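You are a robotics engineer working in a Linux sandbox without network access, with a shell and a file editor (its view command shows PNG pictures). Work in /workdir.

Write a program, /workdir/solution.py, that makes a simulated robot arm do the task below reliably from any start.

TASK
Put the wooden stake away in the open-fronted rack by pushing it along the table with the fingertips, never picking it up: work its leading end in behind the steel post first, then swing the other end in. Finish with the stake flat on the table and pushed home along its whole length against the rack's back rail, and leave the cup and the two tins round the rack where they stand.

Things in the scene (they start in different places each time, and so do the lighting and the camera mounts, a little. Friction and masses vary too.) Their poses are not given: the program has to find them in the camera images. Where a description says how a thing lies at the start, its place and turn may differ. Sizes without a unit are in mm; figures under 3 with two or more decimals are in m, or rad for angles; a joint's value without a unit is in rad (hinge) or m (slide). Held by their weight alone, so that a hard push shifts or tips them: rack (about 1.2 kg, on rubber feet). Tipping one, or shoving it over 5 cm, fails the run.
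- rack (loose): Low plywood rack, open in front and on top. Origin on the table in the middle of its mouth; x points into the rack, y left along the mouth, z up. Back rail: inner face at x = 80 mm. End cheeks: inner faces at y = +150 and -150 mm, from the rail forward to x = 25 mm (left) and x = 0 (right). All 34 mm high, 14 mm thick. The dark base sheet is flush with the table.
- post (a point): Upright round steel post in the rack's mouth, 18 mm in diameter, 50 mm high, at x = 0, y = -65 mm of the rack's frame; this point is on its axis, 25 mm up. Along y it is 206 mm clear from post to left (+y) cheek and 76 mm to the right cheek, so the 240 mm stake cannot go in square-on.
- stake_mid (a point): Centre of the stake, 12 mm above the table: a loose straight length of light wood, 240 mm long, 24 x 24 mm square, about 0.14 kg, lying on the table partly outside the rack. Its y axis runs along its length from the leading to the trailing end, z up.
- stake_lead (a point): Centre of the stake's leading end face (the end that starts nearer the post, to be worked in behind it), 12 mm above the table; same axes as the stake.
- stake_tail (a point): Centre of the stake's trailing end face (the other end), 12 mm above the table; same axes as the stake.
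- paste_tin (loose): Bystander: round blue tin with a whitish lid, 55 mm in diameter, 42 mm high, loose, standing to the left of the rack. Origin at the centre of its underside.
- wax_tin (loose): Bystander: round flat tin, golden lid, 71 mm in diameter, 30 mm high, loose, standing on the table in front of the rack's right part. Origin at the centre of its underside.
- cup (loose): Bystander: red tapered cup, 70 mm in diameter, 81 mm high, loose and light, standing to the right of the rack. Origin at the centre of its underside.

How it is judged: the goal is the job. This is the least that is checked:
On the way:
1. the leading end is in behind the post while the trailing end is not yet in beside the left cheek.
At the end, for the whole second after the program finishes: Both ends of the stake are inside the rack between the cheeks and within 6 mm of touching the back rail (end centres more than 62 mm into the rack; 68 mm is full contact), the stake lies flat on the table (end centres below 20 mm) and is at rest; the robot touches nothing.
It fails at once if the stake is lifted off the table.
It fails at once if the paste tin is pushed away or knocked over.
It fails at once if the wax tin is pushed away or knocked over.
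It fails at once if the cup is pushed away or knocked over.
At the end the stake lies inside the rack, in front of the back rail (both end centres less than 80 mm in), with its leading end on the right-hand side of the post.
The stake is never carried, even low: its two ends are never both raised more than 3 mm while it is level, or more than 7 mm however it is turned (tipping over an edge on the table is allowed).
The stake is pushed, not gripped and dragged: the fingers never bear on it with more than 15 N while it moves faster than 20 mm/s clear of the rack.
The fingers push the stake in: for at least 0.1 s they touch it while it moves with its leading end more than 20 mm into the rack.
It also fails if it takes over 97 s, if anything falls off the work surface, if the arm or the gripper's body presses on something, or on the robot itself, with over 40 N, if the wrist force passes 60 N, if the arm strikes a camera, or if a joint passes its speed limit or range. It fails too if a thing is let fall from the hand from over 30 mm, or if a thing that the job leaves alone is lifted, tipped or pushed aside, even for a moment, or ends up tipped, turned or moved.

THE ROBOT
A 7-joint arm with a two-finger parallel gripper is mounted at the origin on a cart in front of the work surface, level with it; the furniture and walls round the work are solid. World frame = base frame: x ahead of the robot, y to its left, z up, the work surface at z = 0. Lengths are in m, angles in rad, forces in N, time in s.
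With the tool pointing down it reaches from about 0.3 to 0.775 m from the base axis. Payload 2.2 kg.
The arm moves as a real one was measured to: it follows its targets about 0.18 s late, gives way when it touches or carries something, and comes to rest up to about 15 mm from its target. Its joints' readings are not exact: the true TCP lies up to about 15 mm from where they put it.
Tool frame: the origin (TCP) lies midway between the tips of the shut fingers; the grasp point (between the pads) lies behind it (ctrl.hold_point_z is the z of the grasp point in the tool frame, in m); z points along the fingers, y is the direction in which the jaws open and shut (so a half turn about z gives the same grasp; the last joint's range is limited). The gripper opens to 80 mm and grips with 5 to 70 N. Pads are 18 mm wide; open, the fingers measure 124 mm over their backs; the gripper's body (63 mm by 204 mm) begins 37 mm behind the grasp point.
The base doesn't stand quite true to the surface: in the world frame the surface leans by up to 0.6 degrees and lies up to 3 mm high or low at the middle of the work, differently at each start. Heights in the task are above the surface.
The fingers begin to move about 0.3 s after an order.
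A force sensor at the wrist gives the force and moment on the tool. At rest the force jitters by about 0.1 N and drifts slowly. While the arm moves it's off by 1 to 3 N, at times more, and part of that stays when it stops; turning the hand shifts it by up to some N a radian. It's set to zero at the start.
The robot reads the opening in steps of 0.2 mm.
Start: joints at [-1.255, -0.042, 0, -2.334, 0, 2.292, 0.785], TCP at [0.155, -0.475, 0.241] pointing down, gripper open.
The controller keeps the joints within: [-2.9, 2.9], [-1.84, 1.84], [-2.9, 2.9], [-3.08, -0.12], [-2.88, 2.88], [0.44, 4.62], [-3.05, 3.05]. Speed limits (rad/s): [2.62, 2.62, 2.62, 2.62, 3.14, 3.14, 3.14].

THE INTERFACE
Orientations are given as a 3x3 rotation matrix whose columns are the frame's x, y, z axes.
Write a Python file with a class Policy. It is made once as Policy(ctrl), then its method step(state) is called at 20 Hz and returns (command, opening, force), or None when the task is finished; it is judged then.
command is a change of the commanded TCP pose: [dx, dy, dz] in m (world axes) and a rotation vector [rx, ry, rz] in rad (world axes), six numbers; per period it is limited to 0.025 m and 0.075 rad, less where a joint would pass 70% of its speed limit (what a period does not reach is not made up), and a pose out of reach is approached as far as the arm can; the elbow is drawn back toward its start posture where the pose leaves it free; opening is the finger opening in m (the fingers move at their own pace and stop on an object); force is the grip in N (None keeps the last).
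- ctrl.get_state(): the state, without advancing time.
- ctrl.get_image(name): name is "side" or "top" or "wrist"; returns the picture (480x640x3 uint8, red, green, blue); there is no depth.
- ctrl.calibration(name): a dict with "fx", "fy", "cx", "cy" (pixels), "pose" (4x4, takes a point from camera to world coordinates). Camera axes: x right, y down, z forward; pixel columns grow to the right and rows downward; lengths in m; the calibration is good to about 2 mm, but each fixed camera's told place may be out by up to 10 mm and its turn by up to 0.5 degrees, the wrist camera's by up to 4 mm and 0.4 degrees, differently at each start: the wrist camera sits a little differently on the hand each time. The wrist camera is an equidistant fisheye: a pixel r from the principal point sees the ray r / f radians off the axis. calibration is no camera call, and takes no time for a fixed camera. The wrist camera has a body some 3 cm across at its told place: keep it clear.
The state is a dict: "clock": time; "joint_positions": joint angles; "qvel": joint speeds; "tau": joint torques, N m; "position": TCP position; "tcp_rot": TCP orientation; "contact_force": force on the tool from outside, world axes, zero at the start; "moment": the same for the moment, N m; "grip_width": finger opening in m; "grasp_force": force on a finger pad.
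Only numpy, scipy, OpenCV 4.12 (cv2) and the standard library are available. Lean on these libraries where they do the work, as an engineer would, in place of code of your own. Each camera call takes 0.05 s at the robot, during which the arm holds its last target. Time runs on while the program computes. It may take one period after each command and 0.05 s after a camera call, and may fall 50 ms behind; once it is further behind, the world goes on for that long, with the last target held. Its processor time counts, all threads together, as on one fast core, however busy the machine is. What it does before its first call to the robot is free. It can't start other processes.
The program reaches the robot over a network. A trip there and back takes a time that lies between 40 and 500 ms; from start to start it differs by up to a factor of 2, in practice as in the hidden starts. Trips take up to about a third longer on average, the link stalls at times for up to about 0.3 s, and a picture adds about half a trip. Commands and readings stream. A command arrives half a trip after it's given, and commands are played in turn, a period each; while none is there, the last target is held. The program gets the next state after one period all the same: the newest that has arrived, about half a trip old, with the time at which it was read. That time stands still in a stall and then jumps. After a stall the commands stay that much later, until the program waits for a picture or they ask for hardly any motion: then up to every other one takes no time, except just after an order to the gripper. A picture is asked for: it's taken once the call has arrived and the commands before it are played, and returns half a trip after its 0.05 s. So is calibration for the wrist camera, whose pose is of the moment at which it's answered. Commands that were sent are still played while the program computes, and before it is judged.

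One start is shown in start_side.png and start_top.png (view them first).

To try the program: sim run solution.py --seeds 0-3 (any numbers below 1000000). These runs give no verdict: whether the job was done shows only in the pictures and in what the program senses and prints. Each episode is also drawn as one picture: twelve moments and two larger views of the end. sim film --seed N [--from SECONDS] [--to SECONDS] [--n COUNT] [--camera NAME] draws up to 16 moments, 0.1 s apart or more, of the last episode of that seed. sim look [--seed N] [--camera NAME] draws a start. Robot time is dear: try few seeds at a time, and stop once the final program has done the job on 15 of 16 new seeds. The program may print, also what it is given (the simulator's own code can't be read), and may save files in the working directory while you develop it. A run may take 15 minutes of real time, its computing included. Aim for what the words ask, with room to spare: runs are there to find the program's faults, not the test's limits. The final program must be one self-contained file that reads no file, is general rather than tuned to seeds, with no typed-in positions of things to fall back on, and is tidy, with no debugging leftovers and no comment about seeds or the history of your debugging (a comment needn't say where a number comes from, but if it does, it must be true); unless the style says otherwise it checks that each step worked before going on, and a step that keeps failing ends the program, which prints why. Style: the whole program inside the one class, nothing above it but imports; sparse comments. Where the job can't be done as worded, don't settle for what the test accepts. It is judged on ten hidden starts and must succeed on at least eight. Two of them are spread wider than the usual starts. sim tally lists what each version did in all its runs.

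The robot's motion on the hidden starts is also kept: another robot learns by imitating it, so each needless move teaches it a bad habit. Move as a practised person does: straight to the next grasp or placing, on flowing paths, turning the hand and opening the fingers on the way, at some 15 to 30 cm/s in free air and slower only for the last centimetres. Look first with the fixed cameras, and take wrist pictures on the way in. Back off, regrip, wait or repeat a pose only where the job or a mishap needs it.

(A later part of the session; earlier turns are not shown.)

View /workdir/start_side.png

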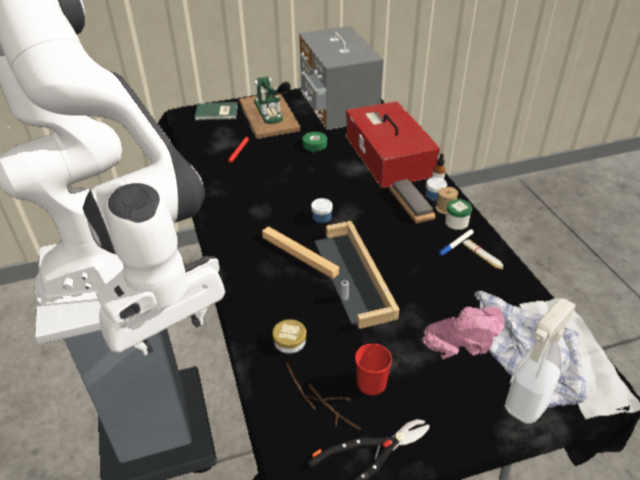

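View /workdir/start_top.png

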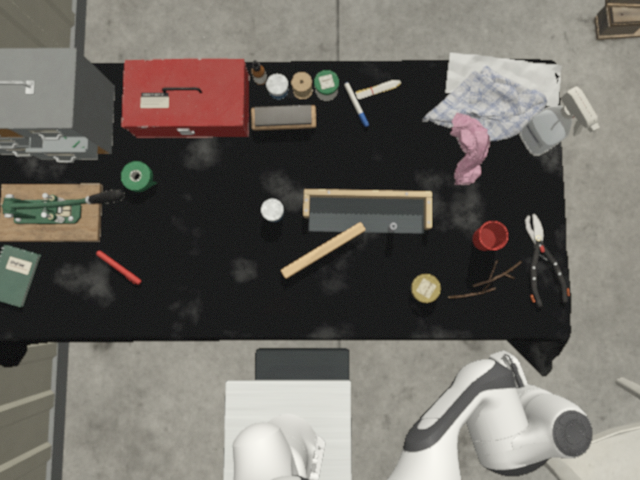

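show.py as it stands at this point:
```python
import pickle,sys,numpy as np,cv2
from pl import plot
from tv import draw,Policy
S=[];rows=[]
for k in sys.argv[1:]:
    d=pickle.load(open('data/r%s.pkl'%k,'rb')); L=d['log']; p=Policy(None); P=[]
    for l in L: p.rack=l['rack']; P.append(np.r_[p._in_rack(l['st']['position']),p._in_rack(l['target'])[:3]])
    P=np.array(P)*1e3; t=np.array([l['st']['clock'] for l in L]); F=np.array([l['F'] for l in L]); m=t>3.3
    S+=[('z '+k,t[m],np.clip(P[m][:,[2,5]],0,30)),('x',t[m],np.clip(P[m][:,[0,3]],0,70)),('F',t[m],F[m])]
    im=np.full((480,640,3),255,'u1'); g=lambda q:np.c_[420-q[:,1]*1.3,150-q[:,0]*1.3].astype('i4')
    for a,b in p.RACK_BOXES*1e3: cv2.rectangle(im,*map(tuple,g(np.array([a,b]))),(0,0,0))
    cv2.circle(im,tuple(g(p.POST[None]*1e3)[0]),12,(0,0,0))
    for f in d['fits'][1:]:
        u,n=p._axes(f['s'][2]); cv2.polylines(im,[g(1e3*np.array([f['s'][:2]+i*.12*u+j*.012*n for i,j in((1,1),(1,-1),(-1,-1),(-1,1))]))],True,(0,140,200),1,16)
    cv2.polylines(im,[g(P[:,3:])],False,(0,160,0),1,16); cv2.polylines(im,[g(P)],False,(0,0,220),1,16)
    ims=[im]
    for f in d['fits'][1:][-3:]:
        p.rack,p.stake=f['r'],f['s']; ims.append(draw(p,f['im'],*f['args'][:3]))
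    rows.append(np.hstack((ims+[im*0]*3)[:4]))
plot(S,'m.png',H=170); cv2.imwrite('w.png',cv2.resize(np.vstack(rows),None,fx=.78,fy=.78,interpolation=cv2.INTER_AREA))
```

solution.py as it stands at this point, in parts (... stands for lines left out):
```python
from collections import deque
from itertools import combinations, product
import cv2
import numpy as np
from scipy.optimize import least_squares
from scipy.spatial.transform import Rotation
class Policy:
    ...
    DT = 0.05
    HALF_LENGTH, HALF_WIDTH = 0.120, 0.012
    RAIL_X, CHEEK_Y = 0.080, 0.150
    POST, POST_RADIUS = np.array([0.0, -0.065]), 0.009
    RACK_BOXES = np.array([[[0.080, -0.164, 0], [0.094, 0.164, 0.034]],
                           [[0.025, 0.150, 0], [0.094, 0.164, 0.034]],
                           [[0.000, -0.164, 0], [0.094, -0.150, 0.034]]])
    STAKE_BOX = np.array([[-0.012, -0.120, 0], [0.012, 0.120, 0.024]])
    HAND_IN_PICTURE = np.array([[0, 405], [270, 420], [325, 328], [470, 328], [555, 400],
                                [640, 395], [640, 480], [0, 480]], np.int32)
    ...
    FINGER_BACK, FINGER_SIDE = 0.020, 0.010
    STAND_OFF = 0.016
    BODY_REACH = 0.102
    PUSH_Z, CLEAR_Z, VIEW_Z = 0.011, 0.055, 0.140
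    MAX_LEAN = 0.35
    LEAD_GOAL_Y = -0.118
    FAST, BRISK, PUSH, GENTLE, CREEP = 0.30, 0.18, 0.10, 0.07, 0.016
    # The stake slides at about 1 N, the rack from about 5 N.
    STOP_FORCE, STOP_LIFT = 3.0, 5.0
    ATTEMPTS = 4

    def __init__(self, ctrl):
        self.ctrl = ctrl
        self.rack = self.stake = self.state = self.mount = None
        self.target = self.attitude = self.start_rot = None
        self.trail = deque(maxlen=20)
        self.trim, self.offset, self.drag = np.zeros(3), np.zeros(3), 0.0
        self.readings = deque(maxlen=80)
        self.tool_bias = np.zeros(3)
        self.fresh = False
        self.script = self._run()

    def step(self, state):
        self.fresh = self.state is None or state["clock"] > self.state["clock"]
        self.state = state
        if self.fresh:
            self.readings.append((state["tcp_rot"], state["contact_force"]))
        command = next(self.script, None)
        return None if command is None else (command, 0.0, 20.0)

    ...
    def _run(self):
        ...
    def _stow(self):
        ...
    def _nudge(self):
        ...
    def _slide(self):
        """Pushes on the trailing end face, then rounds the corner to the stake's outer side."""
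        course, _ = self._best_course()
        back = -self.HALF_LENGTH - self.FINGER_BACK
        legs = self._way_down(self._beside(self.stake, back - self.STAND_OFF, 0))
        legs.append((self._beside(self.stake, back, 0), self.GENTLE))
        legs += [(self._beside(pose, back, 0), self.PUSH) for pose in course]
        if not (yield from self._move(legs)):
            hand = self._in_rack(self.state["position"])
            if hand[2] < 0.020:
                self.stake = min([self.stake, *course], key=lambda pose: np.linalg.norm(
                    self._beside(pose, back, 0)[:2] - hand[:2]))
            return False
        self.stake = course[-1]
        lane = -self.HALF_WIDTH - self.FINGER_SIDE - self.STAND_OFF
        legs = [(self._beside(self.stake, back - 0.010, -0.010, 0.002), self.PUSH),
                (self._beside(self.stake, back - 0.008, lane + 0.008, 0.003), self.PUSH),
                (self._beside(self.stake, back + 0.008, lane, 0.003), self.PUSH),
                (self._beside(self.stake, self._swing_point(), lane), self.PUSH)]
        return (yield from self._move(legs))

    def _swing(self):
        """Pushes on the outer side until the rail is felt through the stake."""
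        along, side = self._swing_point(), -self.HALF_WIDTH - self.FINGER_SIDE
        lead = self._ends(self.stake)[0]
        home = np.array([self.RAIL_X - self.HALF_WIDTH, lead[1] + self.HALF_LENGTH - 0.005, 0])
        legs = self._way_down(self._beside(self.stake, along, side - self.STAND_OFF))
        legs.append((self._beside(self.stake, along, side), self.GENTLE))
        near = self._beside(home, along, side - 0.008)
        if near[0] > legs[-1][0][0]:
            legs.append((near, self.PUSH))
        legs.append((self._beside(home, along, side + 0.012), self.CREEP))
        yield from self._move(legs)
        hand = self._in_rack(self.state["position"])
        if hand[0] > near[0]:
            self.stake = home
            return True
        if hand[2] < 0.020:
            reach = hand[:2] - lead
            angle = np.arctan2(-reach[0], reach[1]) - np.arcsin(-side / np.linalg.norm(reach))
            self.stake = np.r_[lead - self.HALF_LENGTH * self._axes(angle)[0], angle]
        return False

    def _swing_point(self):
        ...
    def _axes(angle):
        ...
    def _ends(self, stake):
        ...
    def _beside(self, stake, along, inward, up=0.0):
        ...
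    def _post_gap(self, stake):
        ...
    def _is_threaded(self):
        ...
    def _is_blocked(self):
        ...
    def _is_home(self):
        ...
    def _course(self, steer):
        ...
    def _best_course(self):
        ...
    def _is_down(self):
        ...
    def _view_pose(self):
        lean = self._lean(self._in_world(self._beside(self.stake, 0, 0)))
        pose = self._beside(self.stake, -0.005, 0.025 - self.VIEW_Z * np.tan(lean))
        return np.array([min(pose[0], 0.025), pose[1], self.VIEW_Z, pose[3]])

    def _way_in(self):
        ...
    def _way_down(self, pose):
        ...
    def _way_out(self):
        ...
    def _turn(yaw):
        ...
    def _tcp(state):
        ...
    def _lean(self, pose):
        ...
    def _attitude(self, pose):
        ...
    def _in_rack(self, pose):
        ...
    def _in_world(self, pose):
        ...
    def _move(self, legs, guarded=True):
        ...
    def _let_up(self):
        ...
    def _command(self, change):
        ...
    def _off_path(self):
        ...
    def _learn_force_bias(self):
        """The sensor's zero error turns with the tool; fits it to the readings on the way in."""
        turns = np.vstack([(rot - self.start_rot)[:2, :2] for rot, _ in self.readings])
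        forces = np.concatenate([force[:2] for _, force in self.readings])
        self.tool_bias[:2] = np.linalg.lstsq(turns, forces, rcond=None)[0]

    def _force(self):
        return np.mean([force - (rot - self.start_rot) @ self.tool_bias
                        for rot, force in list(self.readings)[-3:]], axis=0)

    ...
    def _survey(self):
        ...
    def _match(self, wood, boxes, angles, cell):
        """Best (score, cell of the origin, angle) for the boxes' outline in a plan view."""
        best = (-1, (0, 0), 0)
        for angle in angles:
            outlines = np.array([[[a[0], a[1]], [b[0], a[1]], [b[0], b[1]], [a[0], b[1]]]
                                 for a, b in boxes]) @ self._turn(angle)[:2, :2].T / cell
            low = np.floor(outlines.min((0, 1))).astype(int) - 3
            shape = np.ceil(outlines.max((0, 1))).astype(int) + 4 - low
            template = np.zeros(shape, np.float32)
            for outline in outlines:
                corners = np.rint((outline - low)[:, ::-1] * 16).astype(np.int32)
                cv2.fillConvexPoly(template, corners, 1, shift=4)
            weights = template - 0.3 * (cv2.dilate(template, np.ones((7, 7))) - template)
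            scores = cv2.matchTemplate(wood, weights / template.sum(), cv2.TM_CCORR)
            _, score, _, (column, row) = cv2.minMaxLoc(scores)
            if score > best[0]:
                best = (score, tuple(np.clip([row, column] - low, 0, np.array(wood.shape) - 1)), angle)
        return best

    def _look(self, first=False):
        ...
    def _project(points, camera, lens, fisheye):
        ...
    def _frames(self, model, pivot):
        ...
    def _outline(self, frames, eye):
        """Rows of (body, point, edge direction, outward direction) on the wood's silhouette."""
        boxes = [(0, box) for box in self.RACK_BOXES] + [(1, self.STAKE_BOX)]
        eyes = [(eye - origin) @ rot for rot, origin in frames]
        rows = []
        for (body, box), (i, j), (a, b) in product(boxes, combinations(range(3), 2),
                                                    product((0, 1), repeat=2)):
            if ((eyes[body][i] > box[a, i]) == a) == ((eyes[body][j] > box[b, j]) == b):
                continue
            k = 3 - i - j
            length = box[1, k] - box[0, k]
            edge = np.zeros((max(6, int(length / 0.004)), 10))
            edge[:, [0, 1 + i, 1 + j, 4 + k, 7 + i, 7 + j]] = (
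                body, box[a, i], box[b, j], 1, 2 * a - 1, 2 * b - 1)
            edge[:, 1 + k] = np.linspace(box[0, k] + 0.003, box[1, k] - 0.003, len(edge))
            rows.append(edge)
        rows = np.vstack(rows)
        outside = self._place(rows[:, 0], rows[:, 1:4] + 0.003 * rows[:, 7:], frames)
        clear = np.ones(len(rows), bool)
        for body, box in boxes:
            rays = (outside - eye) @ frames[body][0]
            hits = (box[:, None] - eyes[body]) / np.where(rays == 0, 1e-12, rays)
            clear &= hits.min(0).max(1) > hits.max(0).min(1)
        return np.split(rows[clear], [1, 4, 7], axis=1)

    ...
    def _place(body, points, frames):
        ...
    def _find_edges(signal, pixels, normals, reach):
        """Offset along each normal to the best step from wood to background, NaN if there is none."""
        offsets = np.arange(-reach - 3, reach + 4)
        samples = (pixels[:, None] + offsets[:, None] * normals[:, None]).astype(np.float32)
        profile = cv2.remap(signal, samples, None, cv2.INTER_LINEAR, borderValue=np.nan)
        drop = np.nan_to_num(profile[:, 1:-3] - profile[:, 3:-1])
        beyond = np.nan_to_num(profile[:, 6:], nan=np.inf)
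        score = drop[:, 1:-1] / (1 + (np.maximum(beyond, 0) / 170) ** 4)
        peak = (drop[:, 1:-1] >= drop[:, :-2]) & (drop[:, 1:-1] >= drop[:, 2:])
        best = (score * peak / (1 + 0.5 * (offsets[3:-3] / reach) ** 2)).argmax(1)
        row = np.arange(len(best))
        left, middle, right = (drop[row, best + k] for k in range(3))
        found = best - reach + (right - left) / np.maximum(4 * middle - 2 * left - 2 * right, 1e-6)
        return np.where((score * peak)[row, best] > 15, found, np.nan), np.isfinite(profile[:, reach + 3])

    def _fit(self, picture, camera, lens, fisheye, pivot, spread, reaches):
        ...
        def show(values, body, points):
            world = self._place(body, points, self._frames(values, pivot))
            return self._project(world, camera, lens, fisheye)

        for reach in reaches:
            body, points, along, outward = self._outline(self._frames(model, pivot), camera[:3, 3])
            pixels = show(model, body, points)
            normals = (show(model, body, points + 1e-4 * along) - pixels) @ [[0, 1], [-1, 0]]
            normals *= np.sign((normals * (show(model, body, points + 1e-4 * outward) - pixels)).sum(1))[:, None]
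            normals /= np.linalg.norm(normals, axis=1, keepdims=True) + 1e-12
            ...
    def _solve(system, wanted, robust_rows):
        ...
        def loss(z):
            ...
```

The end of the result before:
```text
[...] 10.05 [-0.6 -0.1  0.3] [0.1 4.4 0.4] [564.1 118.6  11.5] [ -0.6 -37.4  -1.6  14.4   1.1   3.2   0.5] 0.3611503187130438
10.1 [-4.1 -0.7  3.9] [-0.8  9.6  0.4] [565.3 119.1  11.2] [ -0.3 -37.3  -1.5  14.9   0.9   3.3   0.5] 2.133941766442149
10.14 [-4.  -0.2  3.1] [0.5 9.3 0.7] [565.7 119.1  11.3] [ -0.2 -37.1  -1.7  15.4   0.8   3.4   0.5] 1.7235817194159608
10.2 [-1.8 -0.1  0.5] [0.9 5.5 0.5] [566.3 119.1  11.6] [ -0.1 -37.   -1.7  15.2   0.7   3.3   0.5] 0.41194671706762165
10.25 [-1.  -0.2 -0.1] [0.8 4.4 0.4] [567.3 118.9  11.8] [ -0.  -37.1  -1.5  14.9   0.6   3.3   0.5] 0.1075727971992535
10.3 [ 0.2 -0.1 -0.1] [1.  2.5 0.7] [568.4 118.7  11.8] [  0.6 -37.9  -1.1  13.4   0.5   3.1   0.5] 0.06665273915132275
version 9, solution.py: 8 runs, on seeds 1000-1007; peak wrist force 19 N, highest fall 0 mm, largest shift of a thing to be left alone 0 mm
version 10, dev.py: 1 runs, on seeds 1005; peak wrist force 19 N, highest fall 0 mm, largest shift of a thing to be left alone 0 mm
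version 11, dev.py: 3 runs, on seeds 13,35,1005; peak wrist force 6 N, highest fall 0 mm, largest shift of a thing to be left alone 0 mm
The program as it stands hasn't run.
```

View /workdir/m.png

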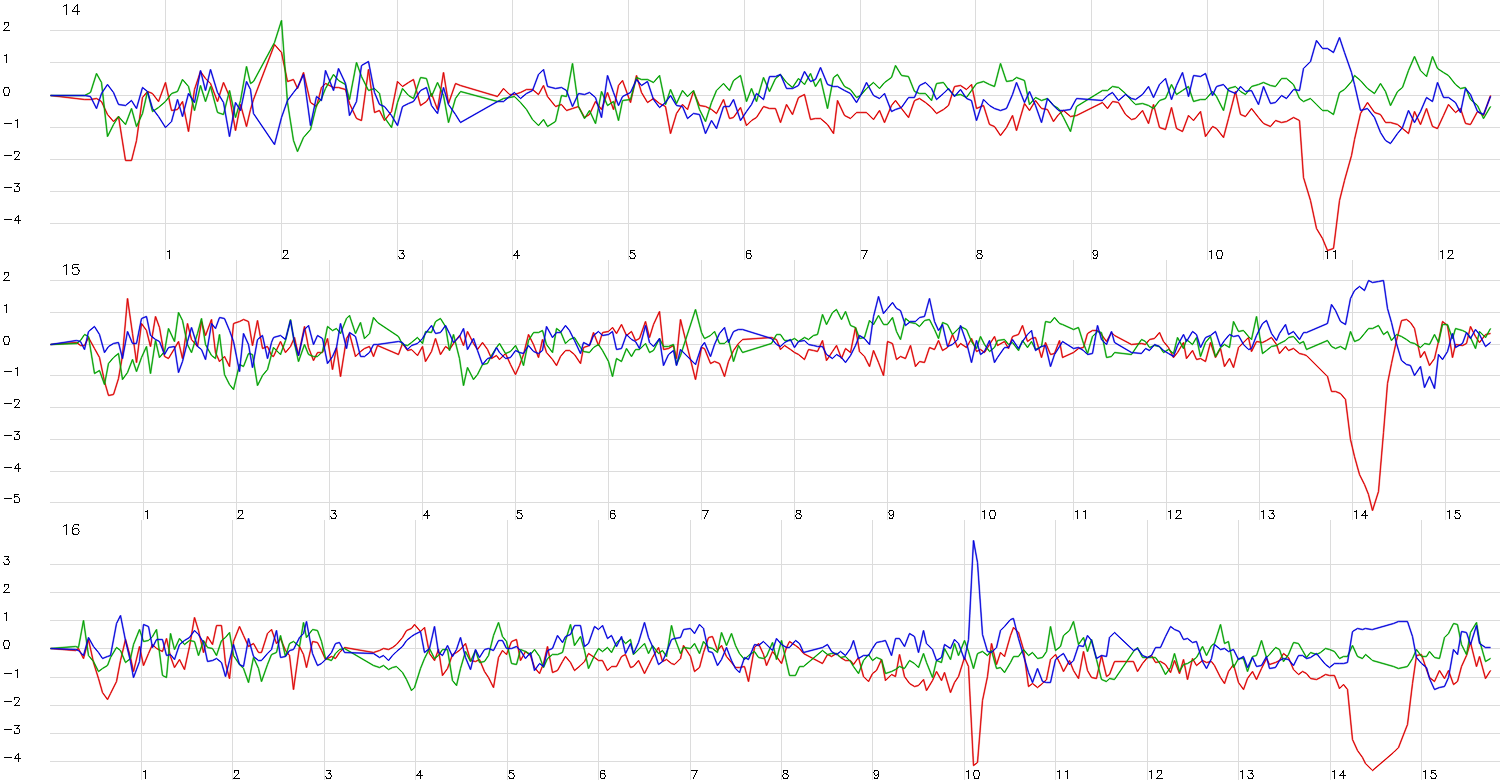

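```bash
cd /workdir; python3 - <<'E'
s=open('solution.py').read()
def rep(a,b,n=1):
    global s
    assert s.count(a)==n,a
    s=s.replace(a,b)
rep('''        turns = np.vstack([(rot - self.start_rot)[:2, :2] for rot, _ in self.readings])
        forces = np.concatenate([force[:2] for _, force in self.readings])
        self.tool_bias[:2] = np.linalg.lstsq(turns, forces, rcond=None)[0]
''','''        turns = np.vstack([rot - self.start_rot for rot, _ in self.readings])
        forces = np.concatenate([force for _, force in self.readings])
        self.tool_bias = np.linalg.solve(turns.T @ turns + 0.02 * np.eye(3), turns.T @ forces)
''')
rep("self._swing_point(), lane), self.PUSH)]","self._swing_point(), lane, -0.002), self.PUSH)]")
rep('''        legs.append((self._beside(self.stake, along, side), self.GENTLE))
        near = self._beside(home, along, side - 0.008)
''','''        # Aimed slightly upward: fingertips that sink as they push pin the stake to the table.
        legs.append((self._beside(self.stake, along, side, -0.002), self.GENTLE))
        near = self._beside(home, along, side - 0.008, 0.001)
''')
rep("side + 0.012), self.CREEP)","side + 0.013, 0.002), self.CREEP)")
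rep('''        pose = self._beside(self.stake, -0.005, 0.025 - self.VIEW_Z * np.tan(lean))
''','''        along = -0.055 if self._is_threaded() else -0.005
        pose = self._beside(self.stake, along, 0.025 - self.VIEW_Z * np.tan(lean))
''')
open('solution.py','w').write(s)
E
cat solution.py devtail.py > dev.py; sim run dev.py --seeds 35,18,1003; python3 show.py 17 18 19
```

View /workdir/m.png

View /workdir/w.png

```text
seed 35: ran (13.72 s)
  peaks (forces smoothed over 0.04 s; joint_speed as a share of its limit): {'wrist_N': 3.55, 'joint_speed': 0.23}
  printed:
    0.0 True rack [532.5, 41.5, 0.2, 6.5] pred [5.6, 6.6, -145.5, 193.1, 39.0] seen [7.0, 9.9, -145.8, 195.0, 39.5] gap 32
    3.2 True rack [538.4, 36.2, 2.0, 6.0] pred [7.0, 9.9, -145.8, 195.0, 39.5] seen [7.3, 8.4, -146.5, 192.6, 39.8] gap 32
    8.2 True rack [538.4, 36.2, 1.3, 6.0] pred [69.7, -118.0, -50.0, 90.0, 29.9] seen [66.5, -114.8, -52.4, 93.6, 29.7] gap 12
    12.2 True rack [534.2, 38.3, 7.2, 5.9] pred [68.0, -119.8, 68.0, 120.2, 0.0] seen [68.2, -121.5, 68.4, 118.5, -0.0] gap 47
    The stake is home, its ends 68.2 and 68.4 mm into the rack.
    log 17
seed 18: ran (14.13 s)
  peaks (forces smoothed over 0.04 s; joint_speed as a share of its limit): {'wrist_N': 3.41, 'joint_speed': 0.23}
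  printed:
    0.0 True rack [506.9, -54.6, 0.1, -10.0] pred [25.6, 22.7, -105.1, 223.9, 33.0] seen [25.1, 23.1, -108.6, 222.4, 33.8] gap 49
    3.2 True rack [505.1, -68.9, 8.4, -11.1] pred [25.1, 23.1, -108.6, 222.4, 33.8] seen [24.5, 23.4, -109.5, 222.5, 33.9] gap 49
    8.4 True rack [505.1, -68.8, 8.7, -11.1] pred [69.1, -119.8, -32.0, 97.9, 24.9] seen [69.6, -112.7, -30.4, 105.4, 24.6] gap 22
    12.6 True rack [503.8, -64.1, 12.9, -10.9] pred [68.0, -117.7, 68.0, 122.3, 0.0] seen [68.2, -121.9, 68.2, 118.1, -0.0] gap 47
    The stake is home, its ends 68.2 and 68.2 mm into the rack.
    log 19
seed 1003: ran (13.56 s)
  peaks (forces smoothed over 0.04 s; joint_speed as a share of its limit): {'wrist_N': 5.37, 'joint_speed': 0.23}
  printed:
    0.0 True rack [593.2, -125.3, 0.2, 0.8] pred [22.5, 26.9, -118.5, 221.1, 36.0] seen [18.2, 30.7, -117.8, 228.4, 34.5] gap 48
    3.0 True rack [594.2, -137.8, 2.8, 0.6] pred [18.2, 30.7, -117.8, 228.4, 34.5] seen [17.6, 30.5, -117.8, 228.7, 34.3] gap 47
    8.2 True rack [594.2, -137.8, 2.0, 0.6] pred [69.2, -119.4, -34.0, 97.3, 25.5] seen [66.3, -117.5, -36.8, 99.2, 25.4] gap 16
    12.0 True rack [589.1, -134.4, 6.8, 0.6] pred [68.0, -122.5, 68.0, 117.5, 0.0] seen [68.1, -124.9, 68.2, 115.1, -0.0] gap 47
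    The stake is home, its ends 68.1 and 68.2 mm into the rack.
    log 18
seed 18 drawn, picture: /workdir/pics/film_32_18.png
seed 35 drawn, picture: /workdir/pics/film_32_35.png
seed 1003 drawn, picture: /workdir/pics/film_32_1003.png
3 run
```

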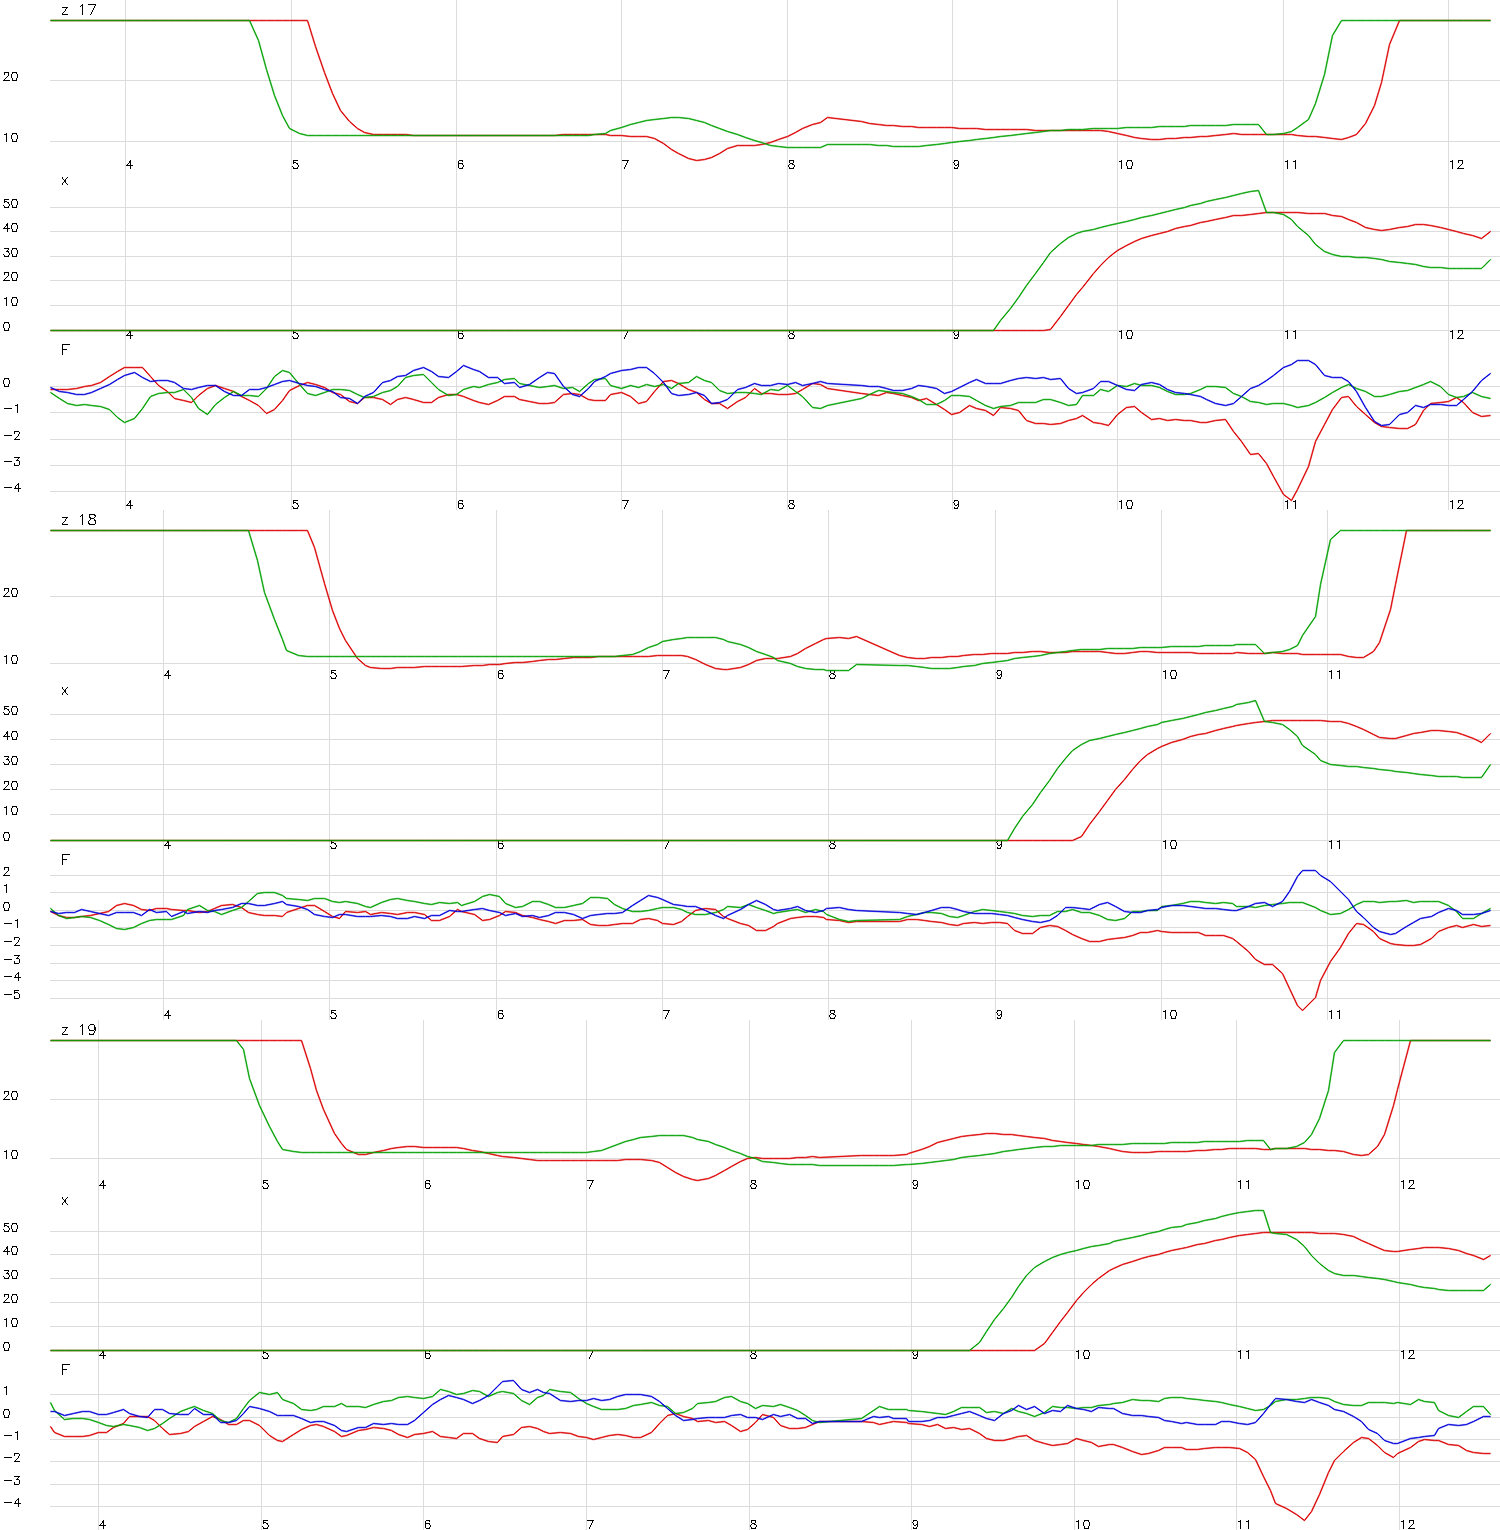

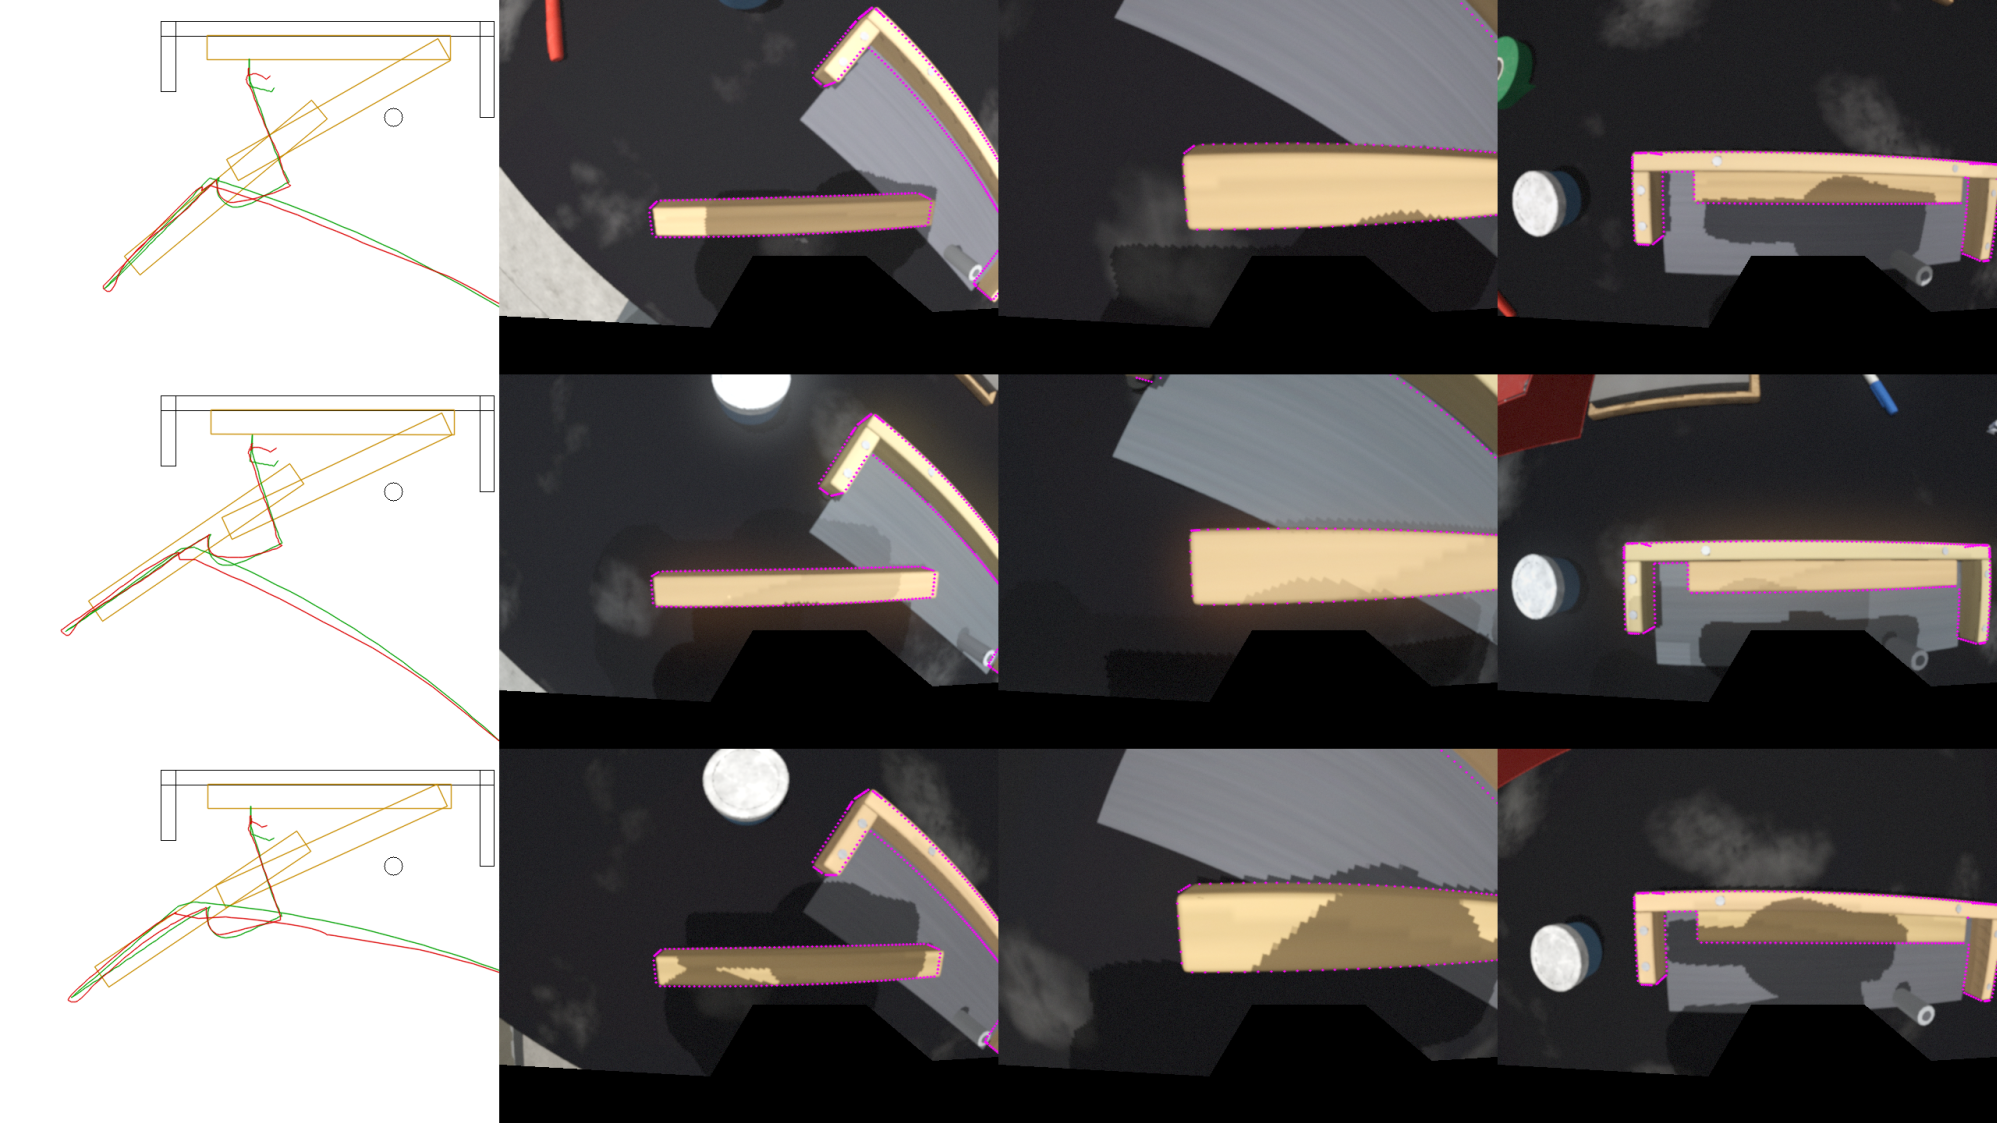

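```bash
cd /workdir; python3 - <<'E'
s=open('solution.py').read()
def rep(a,b,n=1):
    global s
    assert s.count(a)==n,a
    s=s.replace(a,b)
rep("        self.tool_bias = np.zeros(3)\n","        self.tool_bias, self.tare = np.zeros(3), np.zeros(3)\n")
rep('''state["contact_force"]))
''','''state["contact_force"]))
            if np.linalg.norm(self._force()) < 1.8:
                self.tare = self.tare + 0.03 * self._force()
''')
rep('''turns.T @ forces)
''','''turns.T @ forces)
        self.tare = np.zeros(3)
''')
rep("[-3:]], axis=0)","[-3:]], axis=0) - self.tare")
rep("STOP_FORCE, STOP_LIFT = 3.0, 5.0","STOP_FORCE, STOP_LIFT = 2.7, 5.0")
rep("side + 0.013, 0.002)","side + 0.016, 0.002)")
rep('''        return np.where((score * peak)[row, best] > 15, found, np.nan), np.isfinite(profile[:, reach + 3])
''','''        in_view = np.isfinite(profile[:, reach + 3])
        return np.where((score * peak)[row, best] > 15, found, np.nan), in_view
''')
rep('''            normals *= np.sign((normals * (show(model, body, points + 1e-4 * outward) - pixels)).sum(1))[:, None]
''','''            outside = show(model, body, points + 1e-4 * outward) - pixels
            normals *= np.sign((normals * outside).sum(1, keepdims=True))
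''')
rep('''                best = (score, tuple(np.clip([row, column] - low, 0, np.array(wood.shape) - 1)), angle)
''','''                origin = np.clip([row, column] - low, 0, np.array(wood.shape) - 1)
                best = (score, tuple(origin), angle)
''')
rep('''"""Offset along each normal to the best step from wood to background, NaN if there is none."""''','''"""Offset along each normal to the wood's edge (NaN if none), and which points are in view."""''')
rep('''"""Rows of (body, point, edge direction, outward direction) on the wood's silhouette."""''','''"""Samples of the wood's silhouette: body (1 = stake), point, edge and outward directions."""''')
open('solution.py','w').write(s)
E
sed -n 1,345p solution.py; sim run solution.py --seeds 2000-2007
```

```text
from collections import deque
from itertools import combinations, product

import cv2
import numpy as np
from scipy.optimize import least_squares
from scipy.spatial.transform import Rotation


class Policy:
    """Pushes the stake in behind the post from its trailing end, then swings that end home.

    self.rack is (x, y, z, yaw) in the world. self.stake is (x, y, angle) in the rack's
    frame, angle 0 being parallel to the rail. Hand poses are (x, y, z, yaw).
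    """

    DT = 0.05
    HALF_LENGTH, HALF_WIDTH = 0.120, 0.012
    RAIL_X, CHEEK_Y = 0.080, 0.150
    POST, POST_RADIUS = np.array([0.0, -0.065]), 0.009
    RACK_BOXES = np.array([[[0.080, -0.164, 0], [0.094, 0.164, 0.034]],
                           [[0.025, 0.150, 0], [0.094, 0.164, 0.034]],
                           [[0.000, -0.164, 0], [0.094, -0.150, 0.034]]])
    STAKE_BOX = np.array([[-0.012, -0.120, 0], [0.012, 0.120, 0.024]])
    HAND_IN_PICTURE = np.array([[0, 405], [270, 420], [325, 328], [470, 328], [555, 400],
                                [640, 395], [640, 480], [0, 480]], np.int32)

    # From the TCP to the stake when the shut fingers push with their back or their side.
    FINGER_BACK, FINGER_SIDE = 0.020, 0.010
    STAND_OFF = 0.016
    BODY_REACH = 0.102
    PUSH_Z, CLEAR_Z, VIEW_Z = 0.011, 0.055, 0.140
    MAX_LEAN = 0.35
    LEAD_GOAL_Y = -0.118
    FAST, BRISK, PUSH, GENTLE, CREEP = 0.30, 0.18, 0.10, 0.07, 0.016
    # The stake slides at about 1 N, the rack from about 5 N.
    STOP_FORCE, STOP_LIFT = 2.7, 5.0
    ATTEMPTS = 4

    def __init__(self, ctrl):
        self.ctrl = ctrl
        self.rack = self.stake = self.state = self.mount = None
        self.target = self.attitude = self.start_rot = None
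        self.trail = deque(maxlen=20)
        self.trim, self.offset, self.drag = np.zeros(3), np.zeros(3), 0.0
        self.readings = deque(maxlen=80)
        self.tool_bias, self.tare = np.zeros(3), np.zeros(3)
        self.fresh = False
        self.script = self._run()

    def step(self, state):
        self.fresh = self.state is None or state["clock"] > self.state["clock"]
        self.state = state
        if self.fresh:
            self.readings.append((state["tcp_rot"], state["contact_force"]))
            if np.linalg.norm(self._force()) < 1.8:
                self.tare = self.tare + 0.03 * self._force()
        command = next(self.script, None)
        return None if command is None else (command, 0.0, 20.0)

    # The job

    def _run(self):
        self.start_rot = self.state["tcp_rot"]
        yaw = np.arctan2(self.start_rot[1, 0], self.start_rot[0, 0])
        self.target = np.r_[self.state["position"], yaw]
        self.attitude = Rotation.from_rotvec([0, 0, yaw])
        self.mount = np.linalg.inv(self._tcp(self.state)) @ self.ctrl.calibration("wrist")["pose"]
        self.lens = {name: self.ctrl.calibration(name) for name in ("top", "wrist")}
        if not any(self._survey() for _ in range(3)):
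            print("Stopped: the top camera does not show the rack and the stake.")
            return
        yield from self._move(self._way_in(), guarded=False)
        self._learn_force_bias()
        for attempt in range(self.ATTEMPTS + 1):
            if not (yield from self._look(first=attempt == 0)):
                print("Stopped: the wrist camera does not show the rack and the stake.")
                return
            if self._is_home():
                depths = tuple(1000 * end[0] for end in self._ends(self.stake))
                print("The stake is home, its ends %.1f and %.1f mm into the rack." % depths)
                return
            if attempt == self.ATTEMPTS:
                break
            trouble = yield from self._stow()
            if trouble:
                print("Looking again:", trouble)
            yield from self._move(self._way_out(), guarded=False)
        print("Stopped: the stake is still not home after %d attempts." % self.ATTEMPTS)

    def _stow(self):
        """Does the pushes that are still needed; returns what went wrong, if anything."""
        if not self._is_threaded():
            if self._is_blocked():
                if not (yield from self._nudge()):
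                    return "the nudge met resistance."
                if not (yield from self._look()):
                    return "the stake was not seen after the nudge."
                if self._is_blocked():
                    return "the leading end does not aim behind the post."
            if not (yield from self._slide()):
                return "the lengthwise push met resistance."
            if not (yield from self._look()):
                return "the stake was not seen after the lengthwise push."
            if not self._is_threaded():
                return "the leading end is not far enough in behind the post."
        if not (yield from self._swing()):
            return "the swing was stopped short of the rail."
        return None

    def _nudge(self):
        """Pushes the leading half sideways until it aims behind the post; ends at the tail."""
        along, side = 0.030, -self.HALF_WIDTH - self.FINGER_SIDE
        tail = self._ends(self.stake)[1]
        gap = self._post_gap(self.stake)
        turn = np.clip((0.030 - gap) / np.linalg.norm(self.POST - tail), 0.05, 0.30)
        angle = self.stake[2] + turn
        goal = np.r_[tail + self.HALF_LENGTH * self._axes(angle)[0], angle]
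        legs = self._way_down(self._beside(self.stake, along, side - self.STAND_OFF))
        legs.append((self._beside(goal, along, side + 0.003), self.GENTLE))
        if not (yield from self._move(legs)):
            return False
        self.stake = goal
        lane = side - self.STAND_OFF
        back = -self.HALF_LENGTH - self.FINGER_BACK - self.STAND_OFF
        legs = [(self._beside(goal, along - 0.020, lane, 0.003), self.PUSH),
                (self._beside(goal, back + 0.014, lane, 0.003), self.BRISK),
                (self._beside(goal, back, lane + 0.014), self.PUSH),
                (self._beside(goal, back, 0), self.PUSH)]
        return (yield from self._move(legs))

    def _slide(self):
        """Pushes on the trailing end face, then rounds the corner to the stake's outer side."""
        course, _ = self._best_course()
        back = -self.HALF_LENGTH - self.FINGER_BACK
        legs = self._way_down(self._beside(self.stake, back - self.STAND_OFF, 0))
        legs.append((self._beside(self.stake, back, 0), self.GENTLE))
        legs += [(self._beside(pose, back, 0), self.PUSH) for pose in course]
        if not (yield from self._move(legs)):
            hand = self._in_rack(self.state["position"])
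            if hand[2] < 0.020:
                self.stake = min([self.stake, *course], key=lambda pose: np.linalg.norm(
                    self._beside(pose, back, 0)[:2] - hand[:2]))
            return False
        self.stake = course[-1]
        lane = -self.HALF_WIDTH - self.FINGER_SIDE - self.STAND_OFF
        legs = [(self._beside(self.stake, back - 0.010, -0.010, 0.002), self.PUSH),
                (self._beside(self.stake, back - 0.008, lane + 0.008, 0.003), self.PUSH),
                (self._beside(self.stake, back + 0.008, lane, 0.003), self.PUSH),
                (self._beside(self.stake, self._swing_point(), lane, -0.002), self.PUSH)]
        return (yield from self._move(legs))

    def _swing(self):
        """Pushes on the outer side until the rail is felt through the stake."""
        along, side = self._swing_point(), -self.HALF_WIDTH - self.FINGER_SIDE
        lead = self._ends(self.stake)[0]
        home = np.array([self.RAIL_X - self.HALF_WIDTH, lead[1] + self.HALF_LENGTH - 0.005, 0])
        legs = self._way_down(self._beside(self.stake, along, side - self.STAND_OFF))
        # Aimed slightly upward: fingertips that sink as they push pin the stake to the table.
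        legs.append((self._beside(self.stake, along, side, -0.002), self.GENTLE))
        near = self._beside(home, along, side - 0.008, 0.001)
        if near[0] > legs[-1][0][0]:
            legs.append((near, self.PUSH))
        legs.append((self._beside(home, along, side + 0.016, 0.002), self.CREEP))
        yield from self._move(legs)
        hand = self._in_rack(self.state["position"])
        if hand[0] > near[0]:
            self.stake = home
            return True
        if hand[2] < 0.020:
            reach = hand[:2] - lead
            angle = np.arctan2(-reach[0], reach[1]) - np.arcsin(-side / np.linalg.norm(reach))
            self.stake = np.r_[lead - self.HALF_LENGTH * self._axes(angle)[0], angle]
        return False

    def _swing_point(self):
        """As near the stake's middle as keeps the hand's body off the post."""
        post = (self.POST - self.stake[:2]) @ self._axes(self.stake[2])[0]
        return max(post - self.POST_RADIUS - self.BODY_REACH - 0.010, -0.088)

    # Geometry in the rack's frame

    @staticmethod
    def _axes(angle):
        """Unit vectors toward the stake's leading end and toward its inner side."""
        s, c = np.sin(angle), np.cos(angle)
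        return np.array([s, -c]), np.array([c, s])

    def _ends(self, stake):
        half = self.HALF_LENGTH * self._axes(stake[2])[0]
        return stake[:2] + half, stake[:2] - half

    def _beside(self, stake, along, inward, up=0.0):
        forward, normal = self._axes(stake[2])
        return np.r_[stake[:2] + along * forward + inward * normal, self.PUSH_Z + up, stake[2]]

    def _post_gap(self, stake):
        normal = self._axes(stake[2])[1]
        return (stake[:2] - self.POST) @ normal - self.HALF_WIDTH - self.POST_RADIUS

    def _is_threaded(self):
        lead = self._ends(self.stake)[0]
        room = self.CHEEK_Y - lead[1] - 2 * self.HALF_LENGTH
        return room > 0.010 and self._post_gap(self.stake) > -0.005

    def _is_blocked(self):
        ahead = (self.POST - self._ends(self.stake)[0]) @ self._axes(self.stake[2])[0]
        return ahead > 0 and self._best_course()[1] < 0.007 and self._post_gap(self.stake) < 0.018

    def _is_home(self):
        depth = min(end[0] for end in self._ends(self.stake))
        return depth > self.RAIL_X - self.HALF_WIDTH - 0.003 and self._is_threaded()

    def _course(self, steer):
        """Stake poses as the tail is pushed `steer` inward of its axis, and least gap to the post.

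        The leading end runs along the stake's axis until the rail guides it.
        """
        lead, tail = self._ends(self.stake)
        angle, poses, gap = self.stake[2], [], np.inf
        while lead[1] > self.LEAD_GOAL_Y and len(poses) < 120:
            tail = tail + 0.003 * self._axes(angle + steer)[0]
            depth = self.RAIL_X - self.HALF_WIDTH * np.cos(angle) - tail[0]
            angle = min(np.arctan2(lead[0] - tail[0], tail[1] - lead[1]),
                        np.arcsin(min(depth / (2 * self.HALF_LENGTH), 1)))
            forward = self._axes(angle)[0]
            lead = tail + 2 * self.HALF_LENGTH * forward
            poses.append(np.r_[(lead + tail) / 2, angle])
            if (self.POST - lead) @ forward < self.POST_RADIUS:
                gap = min(gap, self._post_gap(poses[-1]))
        return poses, gap

    def _best_course(self):
        courses = [self._course(np.radians(steer)) for steer in (0, 6, -6, 12, -12, 18, 24)]
        return max(courses, key=lambda course: min(course[1], 0.012))

    # Paths: lists of (hand pose in the rack's frame, speed)

    def _is_down(self):
        return self._in_rack(self.target)[2] < self.CLEAR_Z

    def _view_pose(self):
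        lean = self._lean(self._in_world(self._beside(self.stake, 0, 0)))
        along = -0.055 if self._is_threaded() else -0.005
        pose = self._beside(self.stake, along, 0.025 - self.VIEW_Z * np.tan(lean))
        return np.array([min(pose[0], 0.025), pose[1], self.VIEW_Z, pose[3]])

    def _way_in(self):
        """A curve that bows away from the robot's base and eases off at the view pose."""
        start, end = self._in_rack(self.target), self._view_pose()
        bend = (start + end) / 2 + [0.09, -0.03, 0.02, 0]
        return [((1 - t) ** 2 * start + 2 * t * (1 - t) * bend + t ** 2 * end,
                 min(self.FAST, 0.10 + 3 * (1 - t))) for t in np.linspace(0, 1, 31)[1:]]

    def _way_down(self, pose):
        if self._is_down():
            return []
        return [(np.r_[pose[:2], self.CLEAR_Z, pose[3]], self.BRISK), (pose, self.PUSH)]

    def _way_out(self):
        hand = self._in_rack(np.r_[self.state["position"], self.target[3]])
        force = self._turn(-self.rack[3])[:2, :2] @ self._force()[:2]
        away = hand[:2] + 0.018 * force / max(np.linalg.norm(force), 2.0)
        return [(np.r_[away, hand[2] + 0.003, hand[3]], self.PUSH),
                (np.r_[away, max(hand[2], self.CLEAR_Z), hand[3]], self.BRISK),
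                (self._view_pose(), self.BRISK)]

    # Motion

    @staticmethod
    def _turn(yaw):
        s, c = np.sin(yaw), np.cos(yaw)
        return np.array([[c, -s, 0], [s, c, 0], [0, 0, 1]])

    @staticmethod
    def _tcp(state):
        return np.block([[state["tcp_rot"], state["position"][:, None]], [np.zeros(3), 1]])

    def _lean(self, pose):
        """The hand leans back at long reach, keeping wrist and camera off things beyond the work."""
        return np.interp(np.linalg.norm(pose[:2]), [0.44, 0.62], [0, self.MAX_LEAN])

    def _attitude(self, pose):
        return Rotation.from_euler("ZY", [pose[3], -self._lean(pose)])

    def _in_rack(self, pose):
        return np.r_[(pose[:3] - self.rack[:3]) @ self._turn(self.rack[3]), pose[3:] - self.rack[3]]

    def _in_world(self, pose):
        return self.rack + np.r_[self._turn(self.rack[3]) @ pose[:3], pose[3]]

    def _move(self, legs, guarded=True):
        """Follows the legs with rounded corners; returns False if a force cut the move short."""
        poses = np.array([self.target] + [self._in_world(pose) for pose, _ in legs])
        steps = np.diff(poses, axis=0)
        spans = np.maximum(np.linalg.norm(steps[:, :3], axis=1) / [speed for _, speed in legs],
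                           np.abs(steps[:, 3]) / 1.1)
        times = np.r_[0, np.cumsum(spans)]
        ticks = np.arange(0, times[-1] + self.DT, self.DT)
        window = np.hanning(9)[1:-1]
        changes = [np.convolve(np.diff(np.interp(ticks, times, column)), window / window.sum())
                   for column in poses.T]
        for change in np.transpose(changes):
            force = self._force()
            if guarded and (np.linalg.norm(force[:2]) > self.STOP_FORCE or force[2] > self.STOP_LIFT):
                yield from self._let_up()
                return False
            yield self._command(change)
        return True

    def _let_up(self):
        """Takes the target, which runs ahead of the arm, straight back to where the TCP is."""
        back = np.r_[self.state["position"] - self.target[:3], 0]
        count = int(np.linalg.norm(back) / 0.014) + 1
        for _ in range(count):
            yield self._command(back / count)

    def _command(self, change):
        """Advances the target, making up for joint friction and for drift off the path."""
        self.target = self.target + change
        turn = (self._attitude(self.target) * self.attitude.inv()).as_rotvec()
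        turn *= 0.06 / max(np.linalg.norm(turn), 0.06)
        self.attitude = Rotation.from_rotvec(turn) * self.attitude
        self.trail.append(self.target[:3])
        outward = self.target[:2] / np.linalg.norm(self.target[:2])
        radial = change[:2] @ outward
        travel = abs(radial) + abs(change[2])
        if travel > 0:
            self.drag += (radial / travel - self.drag) * (1 - np.exp(-travel / 0.003))
        slow, free = np.linalg.norm(self.state["qvel"]) < 0.6, np.linalg.norm(self._force()) < 2.5
        if self.fresh and slow and free:
            self.trim = np.clip(self.trim + 0.07 * self._off_path(), -0.012, 0.012)
        offset = self.trim + self.drag * np.r_[0.005 * outward, -0.004]
        command = np.r_[change[:3] + offset - self.offset, turn]
        self.offset = offset
        return command

    def _off_path(self):
        """From the TCP to the nearest point of the recent targets, which ignores the arm's lag."""
        trail = np.array([self.trail[0], *self.trail])
        start, span = trail[:-1] - self.state["position"], np.diff(trail, axis=0)
        share = np.clip(-(start * span).sum(1) / ((span ** 2).sum(1) + 1e-12), 0, 1)
        return min(start + share[:, None] * span, key=np.linalg.norm)

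    def _learn_force_bias(self):
seed 2000: stopped at 0.00 s: the program stopped with an error, or used up its computing time (0.0 s)
  peaks (forces smoothed over 0.04 s; joint_speed as a share of its limit): {'wrist_N': 0.0, 'joint_speed': 0.0}
  printed:
    Traceback (most recent call last):
      File "/workdir/solution.py", line 56, in step
        if np.linalg.norm(self._force()) < 1.8:
                          ~~~~~~~~~~~^^
      File "/workdir/solution.py", line 353, in _force
        return np.mean([force - (rot - self.start_rot) @ self.tool_bias
                                 ~~~~^~~~~~~~~~~~~~~~
    TypeError: unsupported operand type(s) for -: 'float' and 'NoneType'
seed 2001: stopped at 0.00 s: the program stopped with an error, or used up its computing time (0.0 s)
  peaks (forces smoothed over 0.04 s; joint_speed as a share of its limit): {'wrist_N': 0.0, 'joint_speed': 0.0}
  printed:
    Traceback (most recent call last):
      File "/workdir/solution.py", line 56, in step
        if np.linalg.norm(self._force()) < 1.8:
                          ~~~~~~~~~~~^^
      File "/workdir/solution.py", line 353, in _force
        return np.mean([force - (rot - self.start_rot) @ self.tool_bias
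                                 ~~~~^~~~~~~~~~~~~~~~
    TypeError: unsupported operand type(s) for -: 'float' and 'NoneType'
seed 2002: stopped at 0.00 s: the program stopped with an error, or used up its computing time (0.0 s)
  peaks (forces smoothed over 0.04 s; joint_speed as a share of its limit): {'wrist_N': 0.0, 'joint_speed': 0.0}
  printed:
    Traceback (most recent call last):
      File "/workdir/solution.py", line 56, in step
        if np.linalg.norm(self._force()) < 1.8:
                          ~~~~~~~~~~~^^
      File "/workdir/solution.py", line 353, in _force
        return np.mean([force - (rot - self.start_rot) @ self.tool_bias
                                 ~~~~^~~~~~~~~~~~~~~~
    TypeError: unsupported operand type(s) for -: 'float' and 'NoneType'
seed 2003: stopped at 0.00 s: the program stopped with an error, or used up its computing time (0.0 s)
  peaks (forces smoothed over 0.04 s; joint_speed as a share of its limit): {'wrist_N': 0.0, 'joint_speed': 0.0}
  printed:
    Traceback (most recent call last):
      File "/workdir/solution.py", line 56, in step
        if np.linalg.norm(self._force()) < 1.8:
                          ~~~~~~~~~~~^^
      File "/workdir/solution.py", line 353, in _force
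        return np.mean([force - (rot - self.start_rot) @ self.tool_bias
                                 ~~~~^~~~~~~~~~~~~~~~
    TypeError: unsupported operand type(s) for -: 'float' and 'NoneType'
seed 2004: stopped at 0.00 s: the program stopped with an error, or used up its computing time (0.0 s)
  peaks (forces smoothed over 0.04 s; joint_speed as a share of its limit): {'wrist_N': 0.0, 'joint_speed': 0.0}
  printed:
    Traceback (most recent call last):
      File "/workdir/solution.py", line 56, in step
        if np.linalg.norm(self._force()) < 1.8:
                          ~~~~~~~~~~~^^
      File "/workdir/solution.py", line 353, in _force
        return np.mean([force - (rot - self.start_rot) @ self.tool_bias
                                 ~~~~^~~~~~~~~~~~~~~~
    TypeError: unsupported operand type(s) for -: 'float' and 'NoneType'
seed 2005: stopped at 0.00 s: the program stopped with an error, or used up its computing time (0.0 s)
  peaks (forces smoothed over 0.04 s; joint_speed as a share of its limit): {'wrist_N': 0.0, 'joint_speed': 0.0}
  printed:
    Traceback (most recent call last):
      File "/workdir/solution.py", line 56, in step
        if np.linalg.norm(self._force()) < 1.8:
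                          ~~~~~~~~~~~^^
      File "/workdir/solution.py", line 353, in _force
        return np.mean([force - (rot - self.start_rot) @ self.tool_bias
                                 ~~~~^~~~~~~~~~~~~~~~
    TypeError: unsupported operand type(s) for -: 'float' and 'NoneType'
seed 2006: stopped at 0.00 s: the program stopped with an error, or used up its computing time (0.0 s)
  peaks (forces smoothed over 0.04 s; joint_speed as a share of its limit): {'wrist_N': 0.0, 'joint_speed': 0.0}
  printed:
    Traceback (most recent call last):
      File "/workdir/solution.py", line 56, in step
        if np.linalg.norm(self._force()) < 1.8:
                          ~~~~~~~~~~~^^
      File "/workdir/solution.py", line 353, in _force
        return np.mean([force - (rot - self.start_rot) @ self.tool_bias
                                 ~~~~^~~~~~~~~~~~~~~~
    TypeError: unsupported operand type(s) for -: 'float' and 'NoneType'
seed 2007: stopped at 0.00 s: the program stopped with an error, or used up its computing time (0.0 s)
  peaks (forces smoothed over 0.04 s; joint_speed as a share of its limit): {'wrist_N': 0.0, 'joint_speed': 0.0}
  printed:
    Traceback (most recent call last):
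      File "/workdir/solution.py", line 56, in step
        if np.linalg.norm(self._force()) < 1.8:
                          ~~~~~~~~~~~^^
      File "/workdir/solution.py", line 353, in _force
        return np.mean([force - (rot - self.start_rot) @ self.tool_bias
                                 ~~~~^~~~~~~~~~~~~~~~
    TypeError: unsupported operand type(s) for -: 'float' and 'NoneType'
8 run
```

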